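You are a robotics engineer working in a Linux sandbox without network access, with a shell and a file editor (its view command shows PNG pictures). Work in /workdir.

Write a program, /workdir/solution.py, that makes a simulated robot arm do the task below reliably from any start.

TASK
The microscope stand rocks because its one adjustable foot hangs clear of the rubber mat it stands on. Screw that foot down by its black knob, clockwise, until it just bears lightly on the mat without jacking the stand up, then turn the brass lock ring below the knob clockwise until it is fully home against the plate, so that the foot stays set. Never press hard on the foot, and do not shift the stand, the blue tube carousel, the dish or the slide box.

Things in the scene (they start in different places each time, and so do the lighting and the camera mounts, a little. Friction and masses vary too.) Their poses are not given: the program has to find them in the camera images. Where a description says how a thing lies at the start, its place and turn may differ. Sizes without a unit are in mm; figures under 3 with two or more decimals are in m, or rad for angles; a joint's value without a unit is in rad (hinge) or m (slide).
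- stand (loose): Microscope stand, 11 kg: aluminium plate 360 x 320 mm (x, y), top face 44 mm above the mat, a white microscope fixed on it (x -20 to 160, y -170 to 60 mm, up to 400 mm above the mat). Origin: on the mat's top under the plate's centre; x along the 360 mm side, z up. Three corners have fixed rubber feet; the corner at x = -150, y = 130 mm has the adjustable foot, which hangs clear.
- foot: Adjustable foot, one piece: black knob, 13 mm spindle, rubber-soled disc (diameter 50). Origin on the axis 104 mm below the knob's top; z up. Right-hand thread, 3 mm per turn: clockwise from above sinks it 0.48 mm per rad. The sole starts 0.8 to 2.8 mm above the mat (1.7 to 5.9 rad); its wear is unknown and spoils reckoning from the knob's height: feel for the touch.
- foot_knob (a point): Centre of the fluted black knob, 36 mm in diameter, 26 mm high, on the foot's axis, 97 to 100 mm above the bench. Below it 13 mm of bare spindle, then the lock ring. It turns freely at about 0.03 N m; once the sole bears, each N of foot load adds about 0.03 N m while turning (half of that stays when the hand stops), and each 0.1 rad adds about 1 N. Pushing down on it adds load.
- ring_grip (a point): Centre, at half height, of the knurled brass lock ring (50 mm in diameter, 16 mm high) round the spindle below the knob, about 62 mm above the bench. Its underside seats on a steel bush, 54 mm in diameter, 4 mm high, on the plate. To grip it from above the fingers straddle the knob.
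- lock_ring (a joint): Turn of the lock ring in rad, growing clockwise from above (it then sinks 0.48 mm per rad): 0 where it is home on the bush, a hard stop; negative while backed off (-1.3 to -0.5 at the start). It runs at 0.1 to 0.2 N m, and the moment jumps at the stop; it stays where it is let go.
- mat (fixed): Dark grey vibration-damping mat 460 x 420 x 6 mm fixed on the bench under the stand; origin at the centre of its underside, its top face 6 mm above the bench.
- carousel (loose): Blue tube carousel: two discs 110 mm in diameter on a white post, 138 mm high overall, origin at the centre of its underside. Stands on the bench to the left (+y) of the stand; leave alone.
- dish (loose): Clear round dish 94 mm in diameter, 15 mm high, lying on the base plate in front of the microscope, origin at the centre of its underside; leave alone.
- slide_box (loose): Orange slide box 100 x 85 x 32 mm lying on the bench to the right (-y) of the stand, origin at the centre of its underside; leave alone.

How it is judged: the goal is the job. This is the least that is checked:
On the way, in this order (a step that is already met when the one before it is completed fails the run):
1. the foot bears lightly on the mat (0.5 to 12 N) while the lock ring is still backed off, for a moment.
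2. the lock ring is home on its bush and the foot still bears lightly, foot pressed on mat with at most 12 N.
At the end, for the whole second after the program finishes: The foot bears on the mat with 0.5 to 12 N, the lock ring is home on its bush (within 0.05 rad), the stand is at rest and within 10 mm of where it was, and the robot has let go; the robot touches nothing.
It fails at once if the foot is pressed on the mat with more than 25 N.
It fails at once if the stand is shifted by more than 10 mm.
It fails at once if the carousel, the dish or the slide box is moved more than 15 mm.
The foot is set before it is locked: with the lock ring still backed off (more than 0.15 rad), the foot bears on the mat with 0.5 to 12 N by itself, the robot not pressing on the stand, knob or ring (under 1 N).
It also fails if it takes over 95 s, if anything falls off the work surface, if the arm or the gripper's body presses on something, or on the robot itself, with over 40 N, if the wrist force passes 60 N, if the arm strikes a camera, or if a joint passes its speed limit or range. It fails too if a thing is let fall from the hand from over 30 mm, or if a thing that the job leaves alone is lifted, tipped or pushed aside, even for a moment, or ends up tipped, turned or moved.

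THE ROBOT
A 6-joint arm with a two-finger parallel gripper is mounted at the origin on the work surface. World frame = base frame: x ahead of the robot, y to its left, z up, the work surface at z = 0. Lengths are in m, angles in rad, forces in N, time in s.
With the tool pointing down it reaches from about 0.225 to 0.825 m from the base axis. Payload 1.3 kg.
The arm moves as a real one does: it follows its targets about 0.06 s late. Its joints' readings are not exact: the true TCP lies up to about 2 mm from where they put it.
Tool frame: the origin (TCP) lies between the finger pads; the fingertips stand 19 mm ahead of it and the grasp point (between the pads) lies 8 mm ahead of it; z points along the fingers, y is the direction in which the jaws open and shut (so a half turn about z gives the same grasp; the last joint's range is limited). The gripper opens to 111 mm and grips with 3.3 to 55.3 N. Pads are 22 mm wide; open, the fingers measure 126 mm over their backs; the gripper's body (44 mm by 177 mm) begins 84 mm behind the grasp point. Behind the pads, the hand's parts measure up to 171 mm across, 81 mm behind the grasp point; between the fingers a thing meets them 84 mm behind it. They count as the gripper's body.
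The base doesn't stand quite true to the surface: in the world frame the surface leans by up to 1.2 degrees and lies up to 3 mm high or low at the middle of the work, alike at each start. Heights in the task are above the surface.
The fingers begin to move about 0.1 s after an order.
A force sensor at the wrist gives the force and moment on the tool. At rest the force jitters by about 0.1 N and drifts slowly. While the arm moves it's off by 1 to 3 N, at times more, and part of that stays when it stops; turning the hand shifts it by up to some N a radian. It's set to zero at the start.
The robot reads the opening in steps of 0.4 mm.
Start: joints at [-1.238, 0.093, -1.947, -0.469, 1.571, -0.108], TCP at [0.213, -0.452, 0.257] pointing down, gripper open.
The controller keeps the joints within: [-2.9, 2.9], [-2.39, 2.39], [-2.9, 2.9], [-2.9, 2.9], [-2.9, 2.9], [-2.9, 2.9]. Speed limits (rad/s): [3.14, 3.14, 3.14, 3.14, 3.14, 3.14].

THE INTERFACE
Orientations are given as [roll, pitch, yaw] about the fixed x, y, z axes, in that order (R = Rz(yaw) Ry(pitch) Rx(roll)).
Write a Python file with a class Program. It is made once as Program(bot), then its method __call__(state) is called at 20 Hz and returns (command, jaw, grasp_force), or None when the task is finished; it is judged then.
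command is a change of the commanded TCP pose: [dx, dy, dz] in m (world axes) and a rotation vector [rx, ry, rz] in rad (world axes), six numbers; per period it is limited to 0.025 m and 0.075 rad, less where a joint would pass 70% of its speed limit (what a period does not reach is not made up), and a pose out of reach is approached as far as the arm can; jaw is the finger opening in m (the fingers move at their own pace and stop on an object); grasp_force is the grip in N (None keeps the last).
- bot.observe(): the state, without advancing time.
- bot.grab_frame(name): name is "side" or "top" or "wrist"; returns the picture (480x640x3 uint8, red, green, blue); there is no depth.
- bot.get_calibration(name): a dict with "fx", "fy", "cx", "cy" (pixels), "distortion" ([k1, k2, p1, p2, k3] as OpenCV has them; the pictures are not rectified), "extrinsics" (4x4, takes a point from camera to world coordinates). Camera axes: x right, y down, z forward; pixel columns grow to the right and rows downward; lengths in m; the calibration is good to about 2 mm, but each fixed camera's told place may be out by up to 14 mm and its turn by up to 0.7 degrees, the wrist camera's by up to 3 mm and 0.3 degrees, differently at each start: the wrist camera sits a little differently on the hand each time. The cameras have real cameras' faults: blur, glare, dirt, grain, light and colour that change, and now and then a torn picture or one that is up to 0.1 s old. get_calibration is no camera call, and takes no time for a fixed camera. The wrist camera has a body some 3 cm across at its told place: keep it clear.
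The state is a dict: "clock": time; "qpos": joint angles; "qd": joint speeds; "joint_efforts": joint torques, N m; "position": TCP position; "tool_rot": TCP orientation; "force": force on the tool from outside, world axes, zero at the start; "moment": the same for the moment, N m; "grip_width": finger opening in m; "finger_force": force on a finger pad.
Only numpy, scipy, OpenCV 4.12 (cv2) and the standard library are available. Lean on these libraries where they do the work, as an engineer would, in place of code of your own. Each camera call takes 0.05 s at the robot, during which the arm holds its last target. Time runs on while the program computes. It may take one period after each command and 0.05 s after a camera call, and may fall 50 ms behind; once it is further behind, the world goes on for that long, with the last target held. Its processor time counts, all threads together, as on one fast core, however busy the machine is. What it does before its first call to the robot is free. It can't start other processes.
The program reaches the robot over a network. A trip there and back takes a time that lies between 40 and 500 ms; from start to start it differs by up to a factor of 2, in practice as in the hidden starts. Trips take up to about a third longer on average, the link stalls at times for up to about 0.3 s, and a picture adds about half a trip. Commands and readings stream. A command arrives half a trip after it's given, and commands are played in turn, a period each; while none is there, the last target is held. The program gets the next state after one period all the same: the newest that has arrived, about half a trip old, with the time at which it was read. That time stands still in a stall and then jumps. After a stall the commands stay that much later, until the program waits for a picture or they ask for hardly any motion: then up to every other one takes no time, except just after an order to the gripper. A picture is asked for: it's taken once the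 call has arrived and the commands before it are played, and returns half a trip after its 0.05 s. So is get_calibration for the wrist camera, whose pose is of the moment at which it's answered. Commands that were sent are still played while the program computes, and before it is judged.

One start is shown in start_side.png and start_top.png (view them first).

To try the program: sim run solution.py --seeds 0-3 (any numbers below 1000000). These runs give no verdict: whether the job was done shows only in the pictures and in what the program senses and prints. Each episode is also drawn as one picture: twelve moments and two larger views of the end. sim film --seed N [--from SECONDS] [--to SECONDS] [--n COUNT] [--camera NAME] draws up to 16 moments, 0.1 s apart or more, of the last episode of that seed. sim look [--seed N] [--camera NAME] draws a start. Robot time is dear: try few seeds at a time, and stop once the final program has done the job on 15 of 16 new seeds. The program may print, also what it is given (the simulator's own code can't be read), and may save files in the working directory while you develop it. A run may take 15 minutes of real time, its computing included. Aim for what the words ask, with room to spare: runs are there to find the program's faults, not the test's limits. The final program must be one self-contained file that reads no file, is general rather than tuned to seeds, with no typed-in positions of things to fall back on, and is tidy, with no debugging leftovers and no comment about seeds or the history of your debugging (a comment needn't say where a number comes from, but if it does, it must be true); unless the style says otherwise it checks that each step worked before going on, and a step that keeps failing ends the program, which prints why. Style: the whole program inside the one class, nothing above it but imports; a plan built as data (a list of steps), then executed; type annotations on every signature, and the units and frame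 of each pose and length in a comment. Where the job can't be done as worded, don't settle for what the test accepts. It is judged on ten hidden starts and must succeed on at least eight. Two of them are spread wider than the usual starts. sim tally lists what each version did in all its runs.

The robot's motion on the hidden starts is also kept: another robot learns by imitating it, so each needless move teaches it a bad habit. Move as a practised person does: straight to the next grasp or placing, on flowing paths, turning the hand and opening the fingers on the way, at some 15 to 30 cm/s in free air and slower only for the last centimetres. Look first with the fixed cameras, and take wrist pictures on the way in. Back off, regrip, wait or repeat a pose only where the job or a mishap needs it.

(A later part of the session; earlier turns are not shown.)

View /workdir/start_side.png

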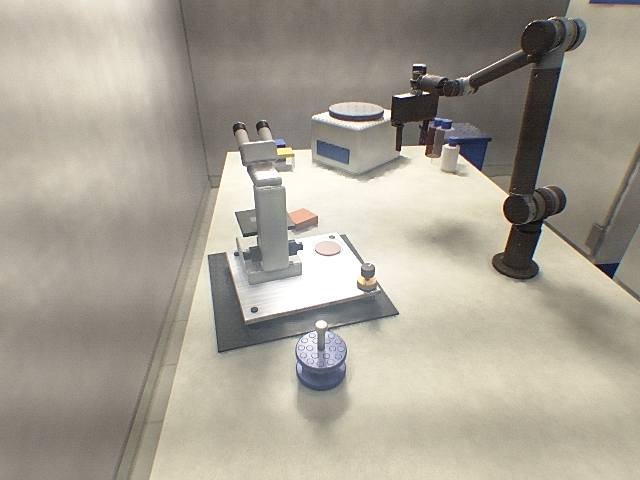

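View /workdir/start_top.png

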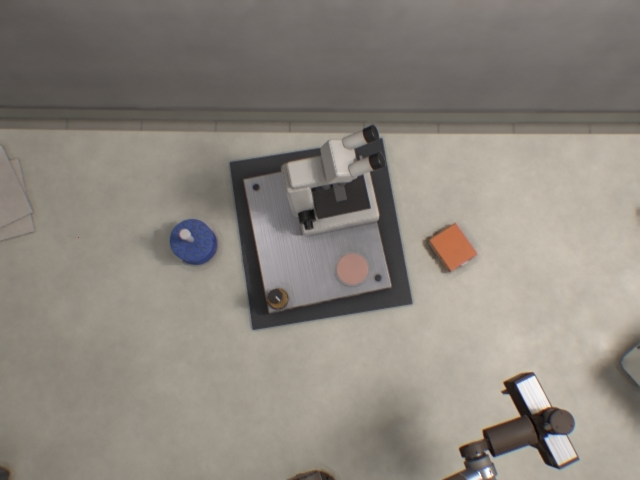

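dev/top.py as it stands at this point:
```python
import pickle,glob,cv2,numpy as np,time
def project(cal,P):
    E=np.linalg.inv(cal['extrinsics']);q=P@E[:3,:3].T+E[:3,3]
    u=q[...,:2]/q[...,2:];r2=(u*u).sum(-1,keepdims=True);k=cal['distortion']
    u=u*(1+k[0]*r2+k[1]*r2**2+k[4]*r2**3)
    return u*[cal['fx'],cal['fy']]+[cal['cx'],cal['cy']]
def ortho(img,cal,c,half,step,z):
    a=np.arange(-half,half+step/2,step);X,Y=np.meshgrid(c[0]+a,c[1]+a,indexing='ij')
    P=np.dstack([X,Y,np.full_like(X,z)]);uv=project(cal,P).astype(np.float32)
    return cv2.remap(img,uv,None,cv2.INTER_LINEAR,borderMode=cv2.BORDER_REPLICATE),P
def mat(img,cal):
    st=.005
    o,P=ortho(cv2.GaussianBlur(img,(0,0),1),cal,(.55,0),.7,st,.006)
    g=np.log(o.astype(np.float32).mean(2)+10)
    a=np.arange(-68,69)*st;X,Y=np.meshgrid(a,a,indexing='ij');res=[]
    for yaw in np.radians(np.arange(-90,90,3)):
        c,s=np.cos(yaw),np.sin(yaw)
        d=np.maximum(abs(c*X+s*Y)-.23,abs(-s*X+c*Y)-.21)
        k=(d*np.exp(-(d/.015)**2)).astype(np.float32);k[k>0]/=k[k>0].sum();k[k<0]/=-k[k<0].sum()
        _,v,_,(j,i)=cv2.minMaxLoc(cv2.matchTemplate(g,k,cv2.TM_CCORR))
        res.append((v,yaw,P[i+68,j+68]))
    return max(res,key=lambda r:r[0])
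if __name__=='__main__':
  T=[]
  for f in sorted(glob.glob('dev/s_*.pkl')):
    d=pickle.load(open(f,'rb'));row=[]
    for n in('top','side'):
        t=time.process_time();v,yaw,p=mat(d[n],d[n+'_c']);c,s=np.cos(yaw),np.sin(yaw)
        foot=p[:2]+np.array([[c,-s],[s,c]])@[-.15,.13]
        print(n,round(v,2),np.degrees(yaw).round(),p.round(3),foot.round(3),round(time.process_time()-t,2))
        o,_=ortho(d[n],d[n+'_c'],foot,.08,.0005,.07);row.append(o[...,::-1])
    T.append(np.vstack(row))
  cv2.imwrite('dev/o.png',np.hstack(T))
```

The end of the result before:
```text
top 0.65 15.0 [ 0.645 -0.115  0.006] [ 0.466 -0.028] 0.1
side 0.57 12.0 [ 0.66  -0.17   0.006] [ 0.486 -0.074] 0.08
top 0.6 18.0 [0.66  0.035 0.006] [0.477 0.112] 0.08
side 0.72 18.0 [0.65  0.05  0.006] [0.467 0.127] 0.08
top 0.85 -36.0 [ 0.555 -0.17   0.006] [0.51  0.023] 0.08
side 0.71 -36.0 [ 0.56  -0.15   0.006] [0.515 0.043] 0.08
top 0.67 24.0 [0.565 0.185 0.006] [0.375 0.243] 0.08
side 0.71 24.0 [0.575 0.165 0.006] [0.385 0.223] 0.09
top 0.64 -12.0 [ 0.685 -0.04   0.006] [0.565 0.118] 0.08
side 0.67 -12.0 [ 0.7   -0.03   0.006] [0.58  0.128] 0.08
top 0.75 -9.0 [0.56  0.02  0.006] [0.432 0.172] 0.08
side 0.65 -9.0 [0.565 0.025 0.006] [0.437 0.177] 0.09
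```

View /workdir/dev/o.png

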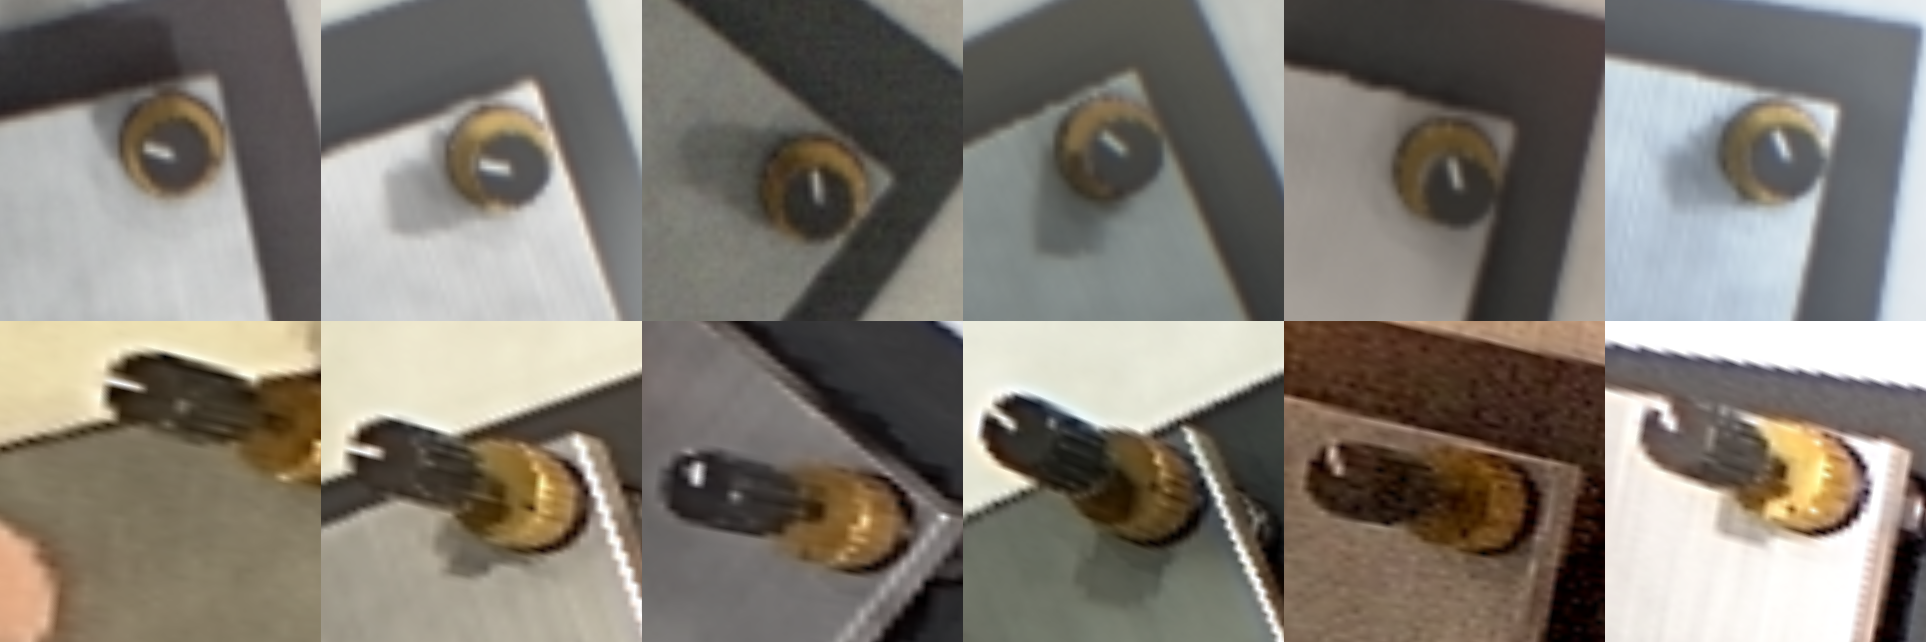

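```bash
cd /workdir; cat > dev/base.txt <<'E'
import numpy as np, cv2, pickle, time
from scipy.spatial.transform import Rotation as R
np.set_printoptions(precision=4,suppress=True)
exec(open('/workdir/dev/top.py').read().split("if __name__")[0])
class Base:
    def __init__(s, bot):
        s.bot=bot; s.st=bot.observe(); s.log=[]; s.pics=[]; s.tag=''
        s.p=np.array([.213,-.452,.257]); s.yaw=-1.13; s.jaw=.111; s.f=10
        s.g=s.run()
    def __call__(s,st):
        s.st=st
        try: c=next(s.g)
        except StopIteration:
            pickle.dump((s.log,s.pics),open('/workdir/dev/%s_%d.pkl'%(s.name,time.time()*1000),'wb')); return None
        s.log.append(dict(st,p=s.p.copy(),yaw=s.yaw,tag=s.tag,jaw=s.jaw))
        return c,s.jaw,s.f
    def to(s,p,yaw):
        c=np.r_[p-s.p,0,0,yaw-s.yaw]; s.p=np.array(p); s.yaw=yaw; return c
    def move(s,p,yaw,T,via=None):
        p0,y0=s.p.copy(),s.yaw;n=int(T*20);p=np.array(p)
        via=(p+p0)/2 if via is None else np.array(via)
        v=np.minimum(1,np.minimum(np.arange(n)+.5,np.arange(n)[::-1]+.5)/min(8,n/2));u=np.cumsum(v)/v.sum()
        for t in u: yield s.to((1-t)**2*p0+2*t*(1-t)*via+t*t*p,y0+t*(yaw-y0))
    def wait(s,T):
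        for _ in range(int(T*20)): yield np.zeros(6)
    def pic(s,n='wrist'):
        im=s.bot.grab_frame(n);c=s.bot.get_calibration(n);s.pics.append((n,im,c,s.bot.observe()));return im,c
E
cat dev/base.txt > dev/p1.py; cat >> dev/p1.py <<'E'
class Program(Base):
    name='a'
    def run(s):
        im,c=s.pic('top');v,yaw,p=mat(im,c);co,si=np.cos(yaw),np.sin(yaw)
        foot=p[:2]+np.array([[co,-si],[si,co]])@[-.15,.13];print(foot,yaw)
        Y=np.arctan2(foot[1],foot[0])+2.7
        yield from s.move([*foot,.22],Y,3.5,[.25,-.1,.27])
        s.pic();yield from s.wait(.3);s.pic()
        yield from s.move([*foot,.15],Y,.6)
        s.pic();yield from s.wait(.3);s.pic()
        yield from s.wait(.5)
        s.tag='turn';yield from s.move([*foot,.15],Y-5.3,6)
        s.tag='';yield from s.wait(1);s.pic()
        print(s.st, s.p, s.yaw)
E
sim run dev/p1.py --seeds 0,3,4 || sim run dev/p1.py --seeds 3-5; ls dev pics
```

```text
seed 0: ran (14.82 s, 0.08 s of it while the program computed)
  peaks (forces smoothed over 0.04 s; joint_speed as a share of its limit): {'wrist_N': 1.9, 'joint_speed': 0.35}
  printed:
    [0.4772 0.1123] 0.3141592653589793
    {'clock': 13.2833, 'qpos': array([ 0.1212,  0.2499, -2.15  , -0.829 ,  1.5706,  2.4901]), 'qd': array([-0.0009, -0.0004,  0.0003, -0.001 ,  0.0002, -0.0005]), 'joint_efforts': array([  0.7346, -11.7001,   4.4934,  -1.5903,   0.0429,  -0.1124]), 'position': array([0.4775, 0.1122, 0.1503]), 'tool_rot': array([-3.1414, -0.0002, -2.3689]), 'force': array([ 1.5002, -1.2354, -0.625 ]), 'moment': array([-0.0139, -0.0613,  0.0123]), 'finger_force': 0.0, 'grip_width': 0.111168} [0.4772 0.1123 0.15  ] -2.368890139734133
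seed 3: ran (14.93 s, 0.07 s of it while the program computed)
  peaks (forces smoothed over 0.04 s; joint_speed as a share of its limit): {'wrist_N': 1.9, 'joint_speed': 0.36}
  printed:
    [ 0.4665 -0.0283] 0.2617993877991494
    {'clock': 13.3667, 'qpos': array([-0.1757,  0.2042, -2.2143, -0.8476,  1.5708,  2.4849]), 'qd': array([ 0.0003,  0.0006, -0.0001,  0.0001,  0.0005, -0.0021]), 'joint_efforts': array([  0.1326, -11.4174,   4.4459,  -1.6445,  -0.0593,  -0.1256]), 'position': array([ 0.4669, -0.0284,  0.1503]), 'tool_rot': array([ 3.1416, -0.0001, -2.6606]), 'force': array([-0.2218, -0.3206, -1.1663]), 'moment': array([ 0.0185, -0.0026,  0.0091]), 'finger_force': 0.0, 'grip_width': 0.111168} [ 0.4665 -0.0283  0.15  ] -2.660493390128424
seed 4: ran (14.92 s, 0.07 s of it while the program computed)
  peaks (forces smoothed over 0.04 s; joint_speed as a share of its limit): {'wrist_N': 1.9, 'joint_speed': 0.33}
  printed:
    [0.5653 0.1183] -0.20943951023931956
    {'clock': 13.3667, 'qpos': array([ 0.1134,  0.4184, -1.8867, -0.7344,  1.5707,  2.5068]), 'qd': array([-0.0009, -0.0001,  0.0011, -0.0002, -0.0007, -0.0011]), 'joint_efforts': array([  0.4917, -12.551 ,   4.9509,  -1.5841,   0.0111,  -0.1346]), 'position': array([0.5656, 0.1184, 0.1504]), 'tool_rot': array([-3.1414,  0.    , -2.3934]), 'force': array([ 0.2083,  1.5768, -0.3886]), 'moment': array([0.0785, 0.0067, 0.0051]), 'finger_force': 0.0, 'grip_width': 0.111168} [0.5653 0.1183 0.15  ] -2.393632040864554
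seed 0 drawn, picture: /workdir/pics/film_9_0.png
seed 3 drawn, picture: /workdir/pics/film_9_3.png
seed 4 drawn, picture: /workdir/pics/film_9_4.png
3 run
dev:
a_1799214137611.pkl
a_1799214137685.pkl
a_1799214137715.pkl
base.txt
o.png
p0.py
p1.py
s_1799213996484.pkl
s_1799213996488.pkl
s_1799213996625.pkl
s_1799213996831.pkl
s_1799214000756.pkl
s_1799214001009.pkl
side.png
top.png
top.py
v.py
wrist.png

pics:
film_9_0.png
film_9_3.png
film_9_4.png
```

```bash
cd /workdir; cat > dev/plot.py <<'E'
import numpy as np,cv2
COL=[(200,0,0),(0,150,0),(0,0,220),(150,0,150),(0,140,200)]
def panel(x,ys,title,W=640,H=200,lim=None):
    im=np.full((H,W,3),255,np.uint8);ys=np.atleast_2d(ys);x=np.asarray(x)
    lo,hi=lim or (ys.min(),ys.max());hi+=1e-9
    def ticks(a,b,n):
        s=10**np.floor(np.log10((b-a)/n));s*=[m for m in(1,2,5,10) if (b-a)/(s*m)<=n][0];return np.arange(np.ceil(a/s),b/s)*s
    X=lambda v:45+(v-x.min())/(np.ptp(x)+1e-9)*(W-50);Y=lambda v:H-15-(v-lo)/(hi-lo)*(H-30)
    for t in ticks(lo,hi,8):cv2.line(im,(45,int(Y(t))),(W,int(Y(t))),(220,)*3);cv2.putText(im,'%.3g'%t,(0,int(Y(t))+3),0,.35,(0,0,0))
    for t in ticks(x.min(),x.max()+1e-9,14):cv2.line(im,(int(X(t)),10),(int(X(t)),H-15),(220,)*3);cv2.putText(im,'%.3g'%t,(int(X(t))-5,H-3),0,.35,(0,0,0))
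    for y,c in zip(ys,COL):cv2.polylines(im,[np.c_[X(x),Y(y)].round().astype(np.int32)],False,c,1,cv2.LINE_AA)
    cv2.putText(im,title,(50,11),0,.4,(0,0,0));return im
E
cat > dev/v1.py <<'E'
import pickle,glob,sys;sys.path.insert(0,'dev')
from plot import *
rows=[];cols=[]
for f in sorted(glob.glob('dev/a_*.pkl')):
    L,P=pickle.load(open(f,'rb'));A=lambda k:np.array([l[k] for l in L]);t=A('clock')
    rows.append(np.hstack([P[i][1][...,::-1] for i in(1,3,5)]))
    cols.append(np.vstack([panel(t,A('force').T,'F'),panel(t,A('moment').T,'M'),panel(t,A('moment')[:,2],'Mz'),panel(t,A('joint_efforts')[:,5],'tau6'),panel(t,(A('position')-A('p')).T*1e3,'err',lim=(-3,3)),panel(t,A('qpos')[:,5],'q6')]))
cv2.imwrite('dev/o.png',np.vstack(rows));cv2.imwrite('dev/g.png',np.hstack(cols))
E
python3 dev/v1.py
```

View /workdir/dev/o.png

View /workdir/dev/g.png

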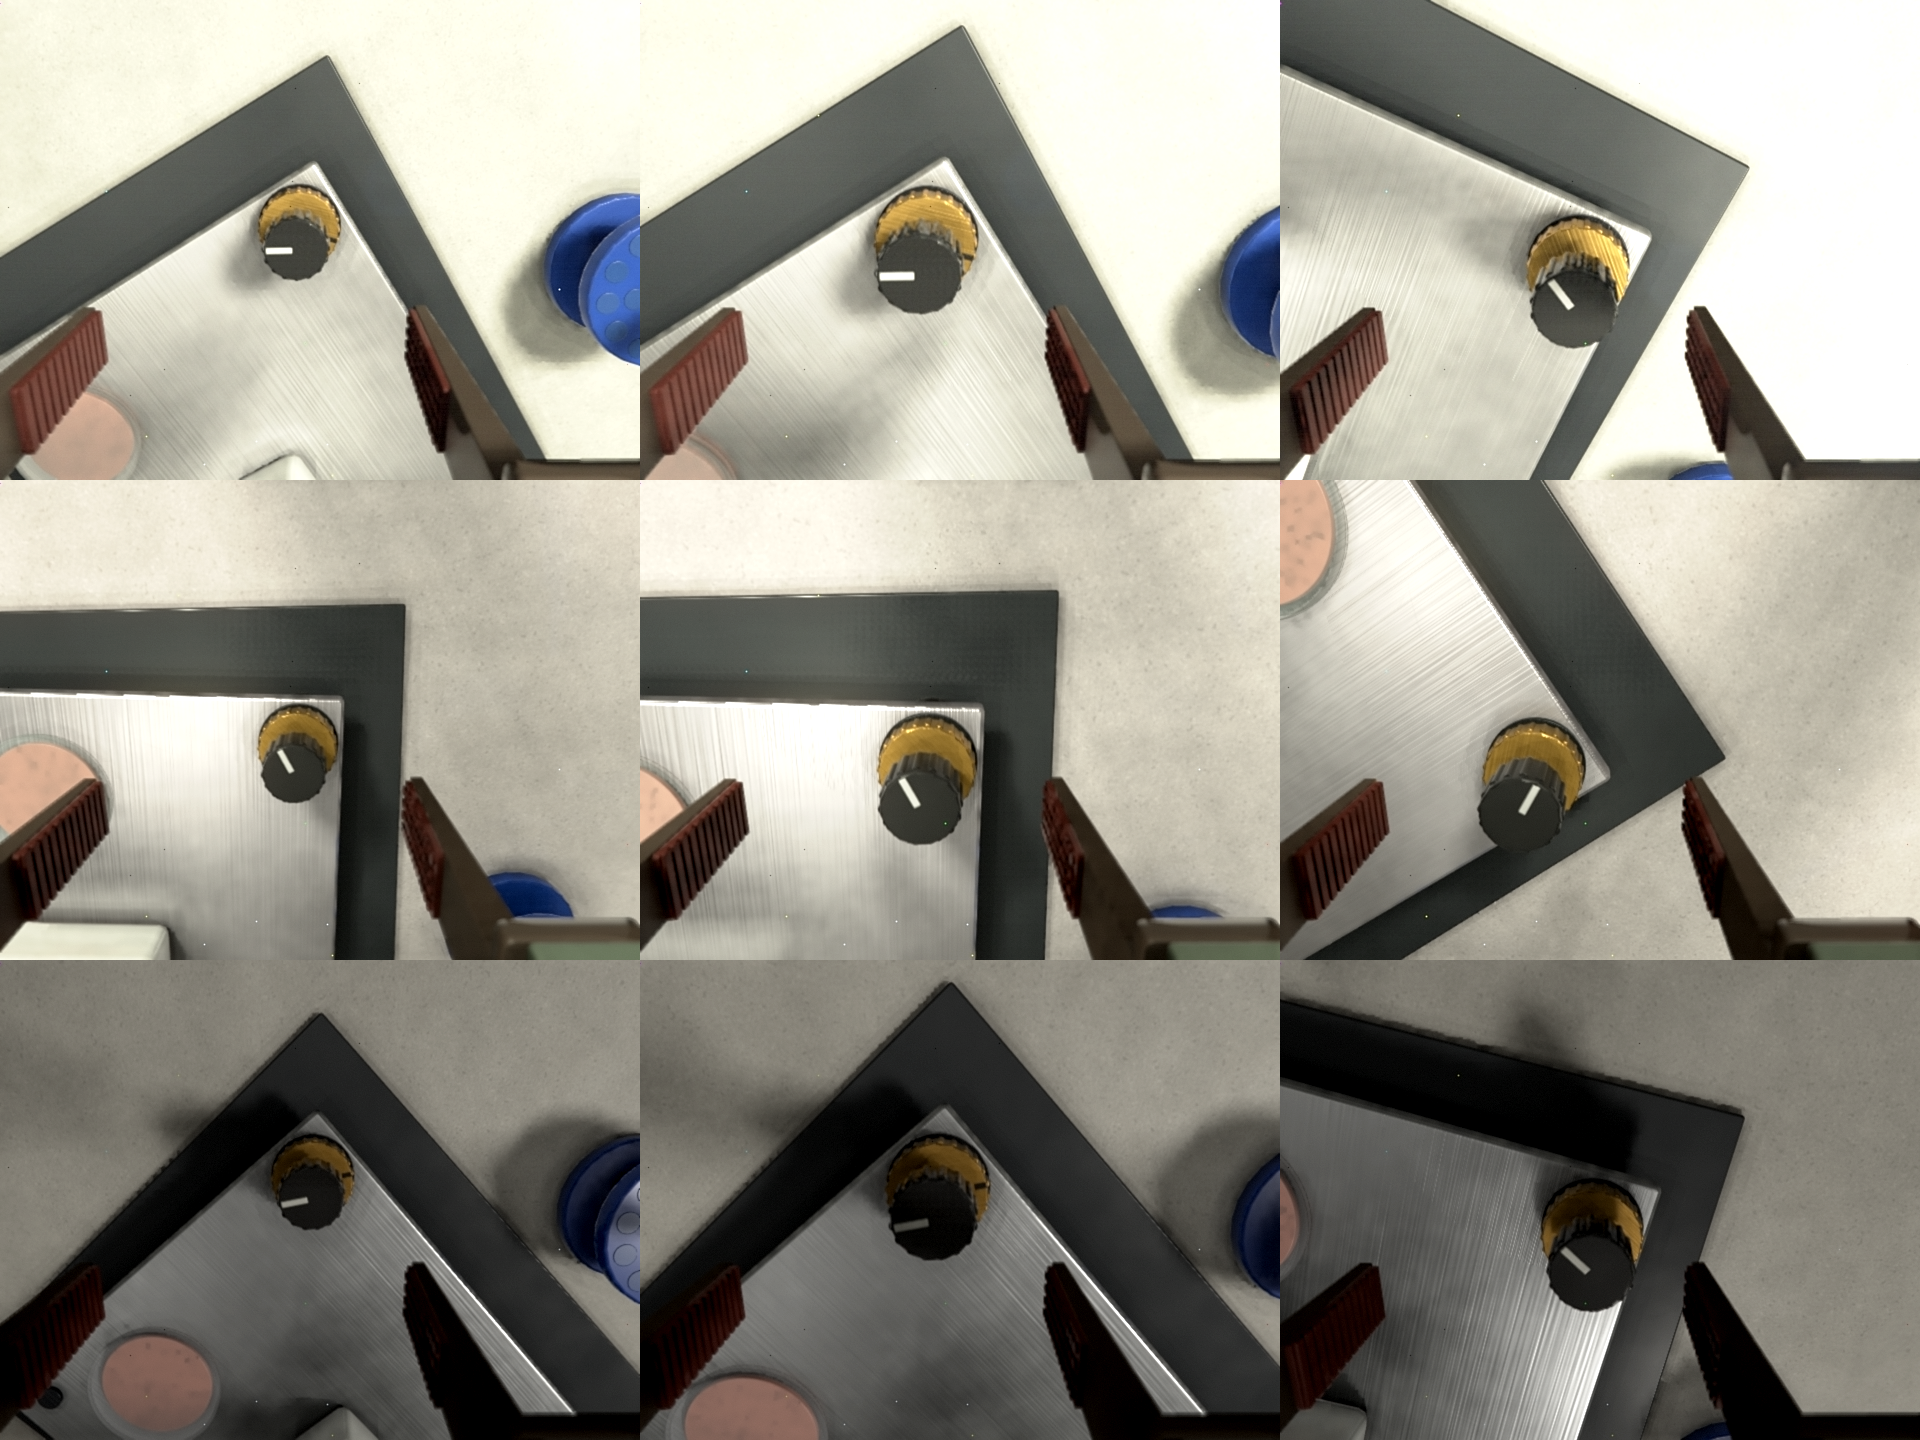

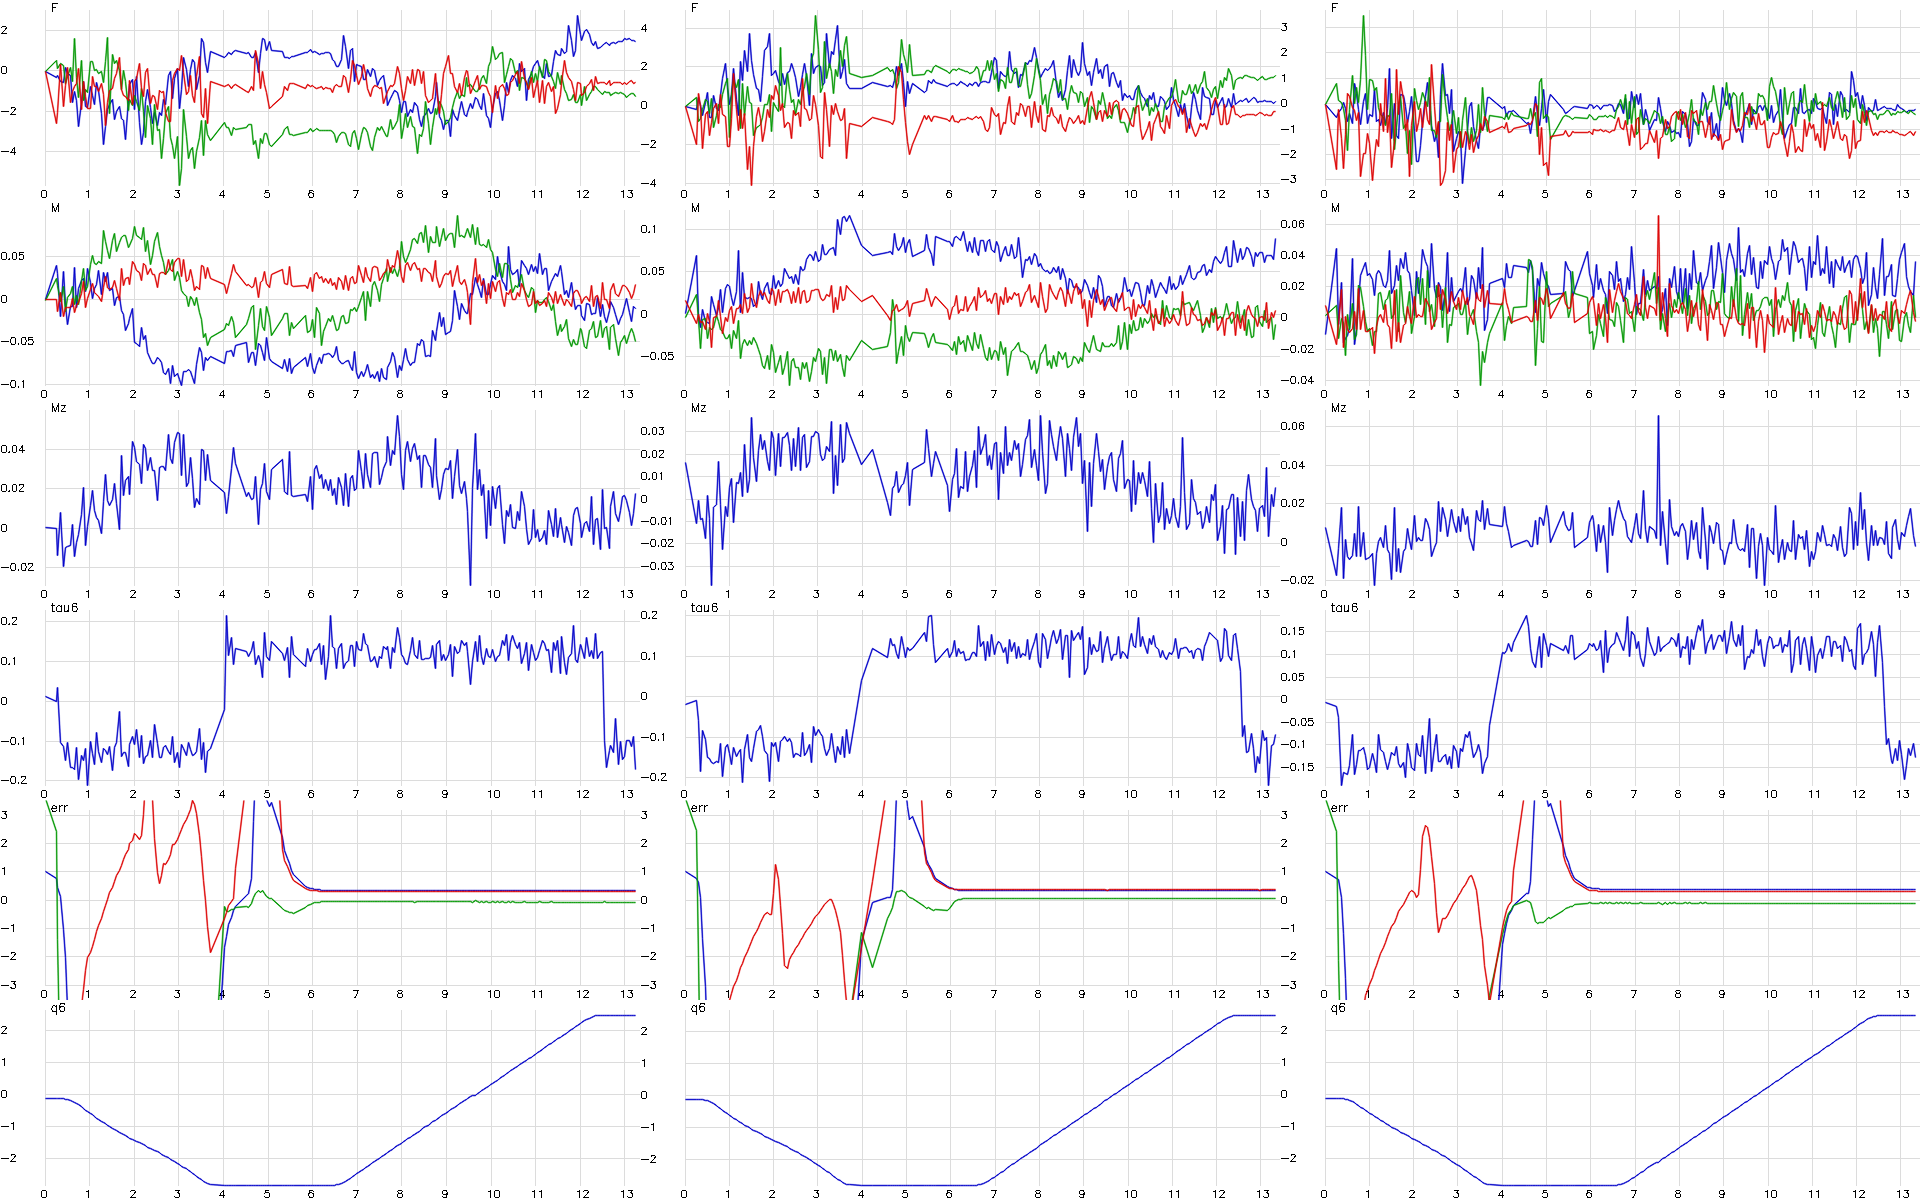

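```bash
cd /workdir; cat > dev/v2.py <<'E'
import pickle,glob,sys;sys.path.insert(0,'dev')
from top import *
rows=[]
for f in sorted(glob.glob('dev/a_*.pkl')):
    L,P=pickle.load(open(f,'rb'));r=[]
    for i in (3,4,5):
        _,im,c,st=P[i]
        u=project(c,np.r_[L[-1]['p'][:2],.09]).astype(int)
        im=(255*(im/255)**.6).astype(np.uint8)
        r.append(cv2.resize(im[u[1]-100:u[1]+80,u[0]-70:u[0]+110,::-1],None,fx=3,fy=3,interpolation=cv2.INTER_CUBIC))
    rows.append(np.hstack(r))
cv2.imwrite('dev/o.png',np.vstack(rows))
E
python3 dev/v2.py
```

View /workdir/dev/o.png

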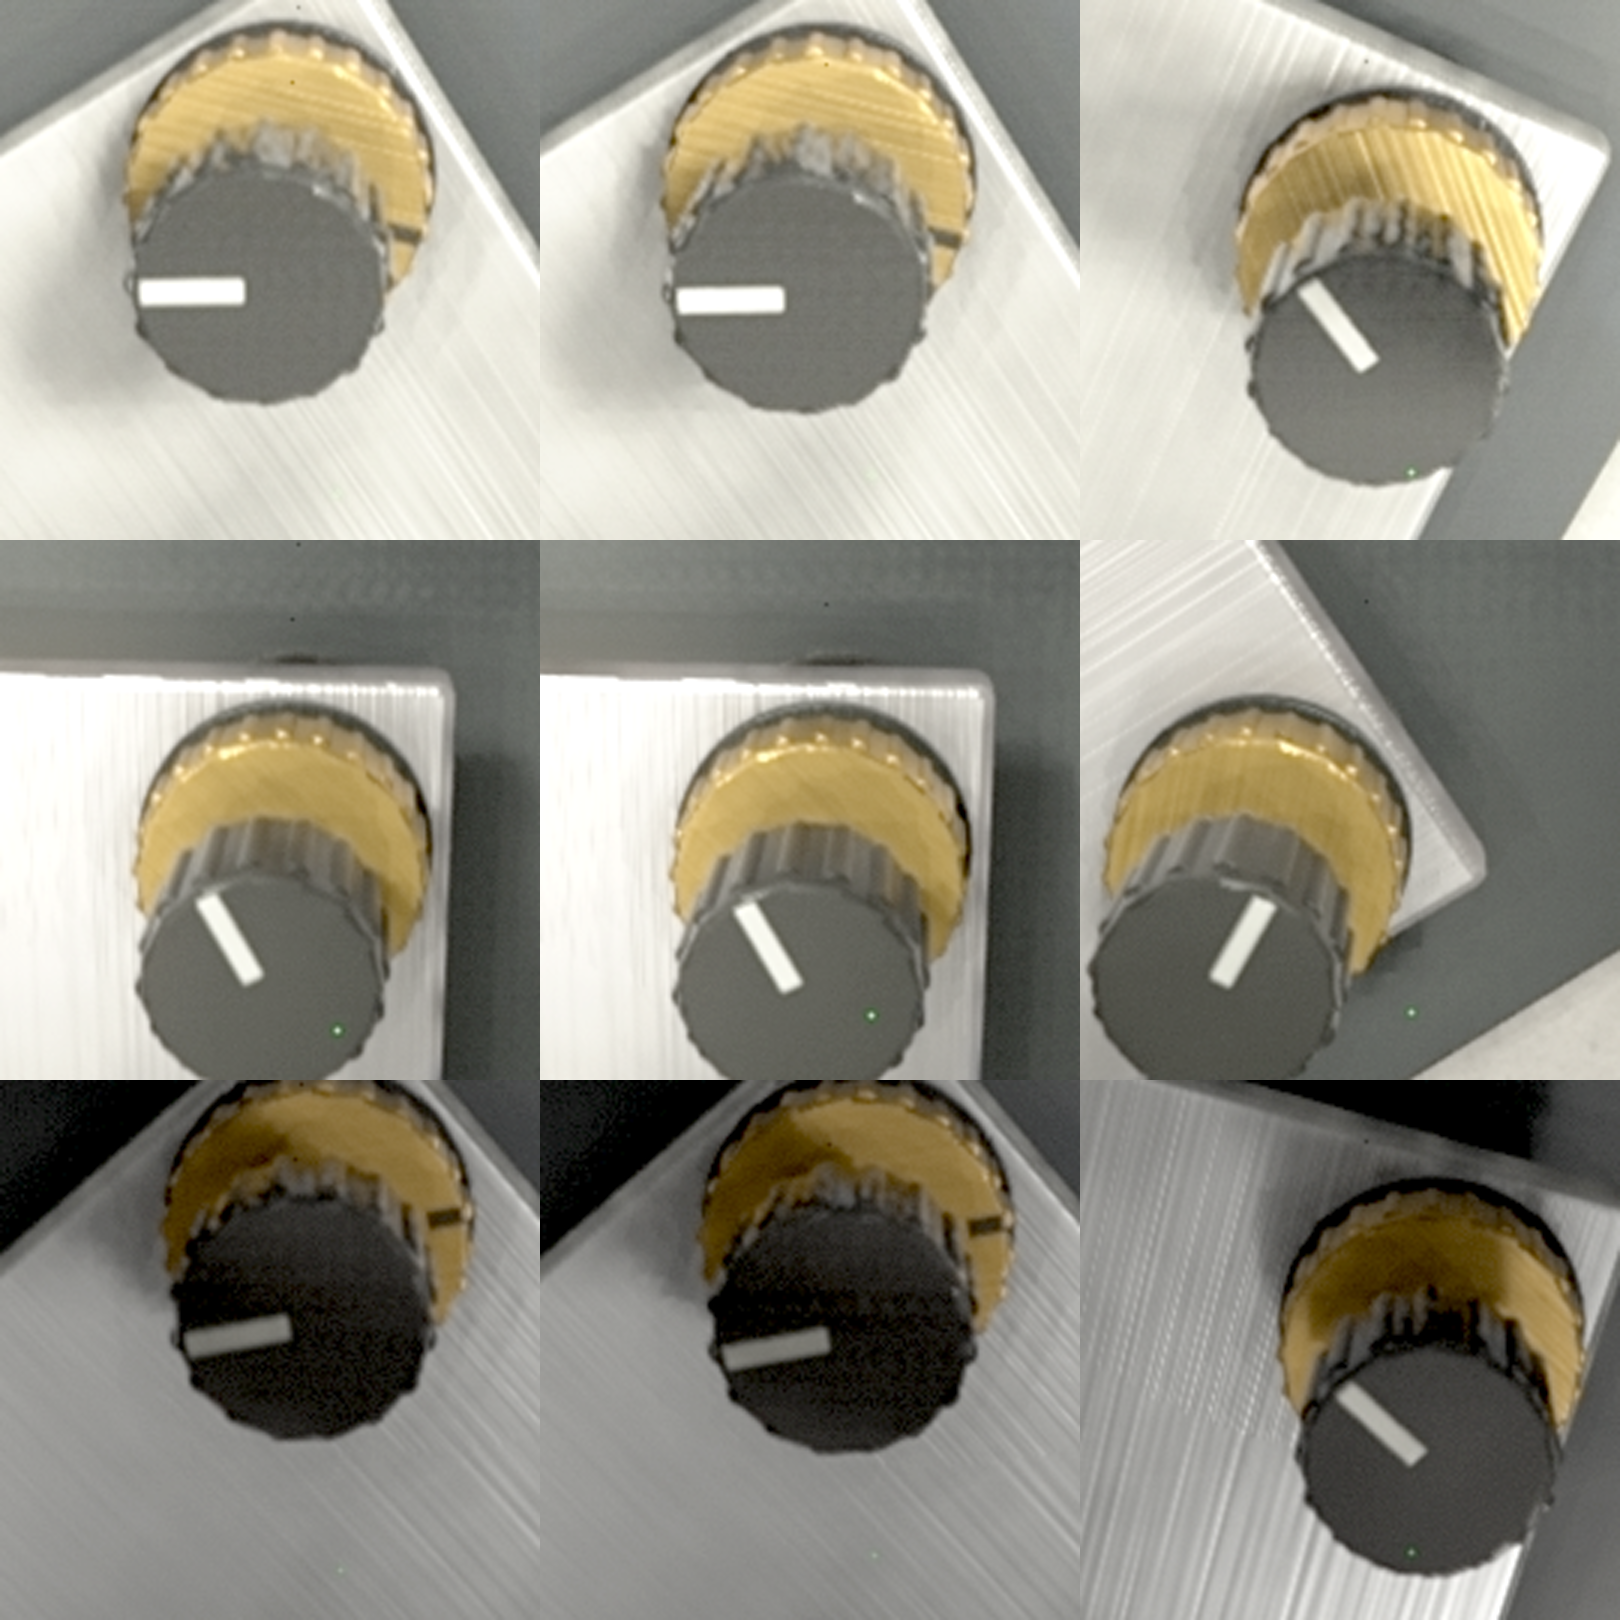

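```bash
cd /workdir; cat > dev/fit.py <<'E'
import pickle,glob,cv2,numpy as np,time
from scipy.optimize import least_squares
from scipy.ndimage import map_coordinates
exec(open('/workdir/dev/top.py').read().split("if __name__")[0])
def feats(im):
    f=cv2.GaussianBlur(cv2.medianBlur(im,3).astype(np.float32),(0,0),.8)
    light=np.log(f.mean(2)+12)
    dull=-3*(f[...,:2].mean(2)-f[...,2])/(f.sum(2)+30)
    return light,dull
def model(cal,p):
    v=cal['extrinsics'][:2,3]-p[:2];a0=np.arctan2(v[1],v[0])
    out=[]
    for r,z,ch,ang in ((.027,.050,0,np.arange(-72,73,4)),(.0178,.1115,0,np.arange(92,269,5)),(.025,.070,1,np.r_[np.arange(80,111,4),-np.arange(80,111,4)])):
        for a in np.radians(ang)+a0: out.append((np.cos(a),np.sin(a),r,z,ch,len(out)))
    m=np.array(out);n=np.c_[m[:,:2],np.zeros(len(m))]
    return n*m[:,2:3]+np.outer(m[:,3],[0,0,1]),n,m[:,4].astype(int)
def samp(F,cal,P,ch):
    uv=project(cal,P).astype(np.float32);sh=uv.shape[:-1];uv=uv.reshape(-1,sh[-1],2)
    a,b=[cv2.remap(f,uv,None,cv2.INTER_LINEAR,borderMode=cv2.BORDER_REPLICATE).reshape(sh) for f in F]
    return np.where(ch,b,a)
def fit(im,cal,g):
    F=feats(im);p=np.r_[g[:2],0.];M,n,ch=model(cal,p)
    a=np.arange(-.05,.0501,.002);G=p+np.stack([*np.meshgrid(a,a),np.zeros((len(a),)*2)],-1).reshape(-1,3)
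    d=samp(F,cal,G[:,None]+M+.002*n,ch)-samp(F,cal,G[:,None]+M-.002*n,ch)
    s=np.clip(d,-.3,.3).mean(1);p=G[s.argmax()];second=s[np.linalg.norm(G-p,axis=1)>.01].max()
    for w in(.003,.002,.0012):
        M,n,ch=model(cal,p);t=np.arange(-w,w+1e-6,.0001)
        Q=p+M+t[:,None,None]*n
        d=samp(F,cal,Q+.0004*n,ch)-samp(F,cal,Q-.0004*n,ch);k=d.argmax(0);ok=(d.max(0)>.08)&(k>0)&(k<len(t)-1)
        uv=project(cal,p+M+t[k,None]*n);T=project(cal,p+M+1e-3*np.cross(n,[0,0,1]))-project(cal,p+M);N=T[:,::-1]*[1,-1];N/=np.linalg.norm(N,axis=1,keepdims=True)
        top=(M[:,2]>.1)[:,None]*[0,0,1]
        def res(x):return np.r_[((project(cal,x[:3]+M+top*x[3])-uv)*N).sum(1)[ok],x[3]/.001]
        r=least_squares(res,np.r_[p,0],loss='soft_l1',f_scale=.7,x_scale=.001);p=r.x[:3]
    return r.x,s.max(),second,(abs(r.fun)<1.5).sum()/len(M),np.std(r.fun),uv[ok]
if __name__=='__main__':
  np.set_printoptions(precision=1,suppress=True)
  for f in sorted(glob.glob('dev/a_*.pkl')):
    L,P=pickle.load(open(f,'rb'))
    for _,im,c,st in P[1:]:
        t=time.process_time();r=fit(im,c,L[-1]['p']);print(r[0]*1e3,'%.2f %.2f %.2f %.2f'%r[1:5],round(time.process_time()-t,3))
    print()
E
python3 dev/fit.py
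```

```text
[475.2 124.1  -1.5  -2.5] 0.28 0.11 0.89 0.65 0.104
[471.6 122.   -1.9  -2.3] 0.28 0.11 0.89 0.60 0.094
[471.  121.7  -4.6  -1.7] 0.29 0.11 0.93 0.70 0.098
[471.5 121.8  -3.   -1.8] 0.29 0.10 0.91 0.65 0.102
[470.2 124.4  -1.6  -2. ] 0.28 0.10 0.70 0.74 0.097

[589.8 121.6  -4.7  -2.2] 0.30 0.11 0.80 0.56 0.101
[585.4 123.   -7.3  -1.8] 0.30 0.12 0.93 0.52 0.102
[584.8 121.6  -8.2  -1.4] 0.29 0.12 0.99 0.51 0.1
[585.  121.7  -6.8  -1.2] 0.30 0.12 0.99 0.52 0.098
[584.6 122.4  -4.8  -1.6] 0.25 0.16 0.76 0.70 0.1

[466.3  -8.1  -2.2  -2.5] 0.29 0.16 0.85 0.64 0.104
[461.5  -8.6  -3.2  -2.2] 0.30 0.16 0.96 0.60 0.104
[460.6  -8.5  -5.8  -1.6] 0.30 0.14 0.97 0.66 0.104
[461.3  -8.7  -3.3  -1.9] 0.30 0.15 0.98 0.62 0.102
[461.2  -7.6  -0.5  -1.6] 0.30 0.16 0.65 0.65 0.101
```

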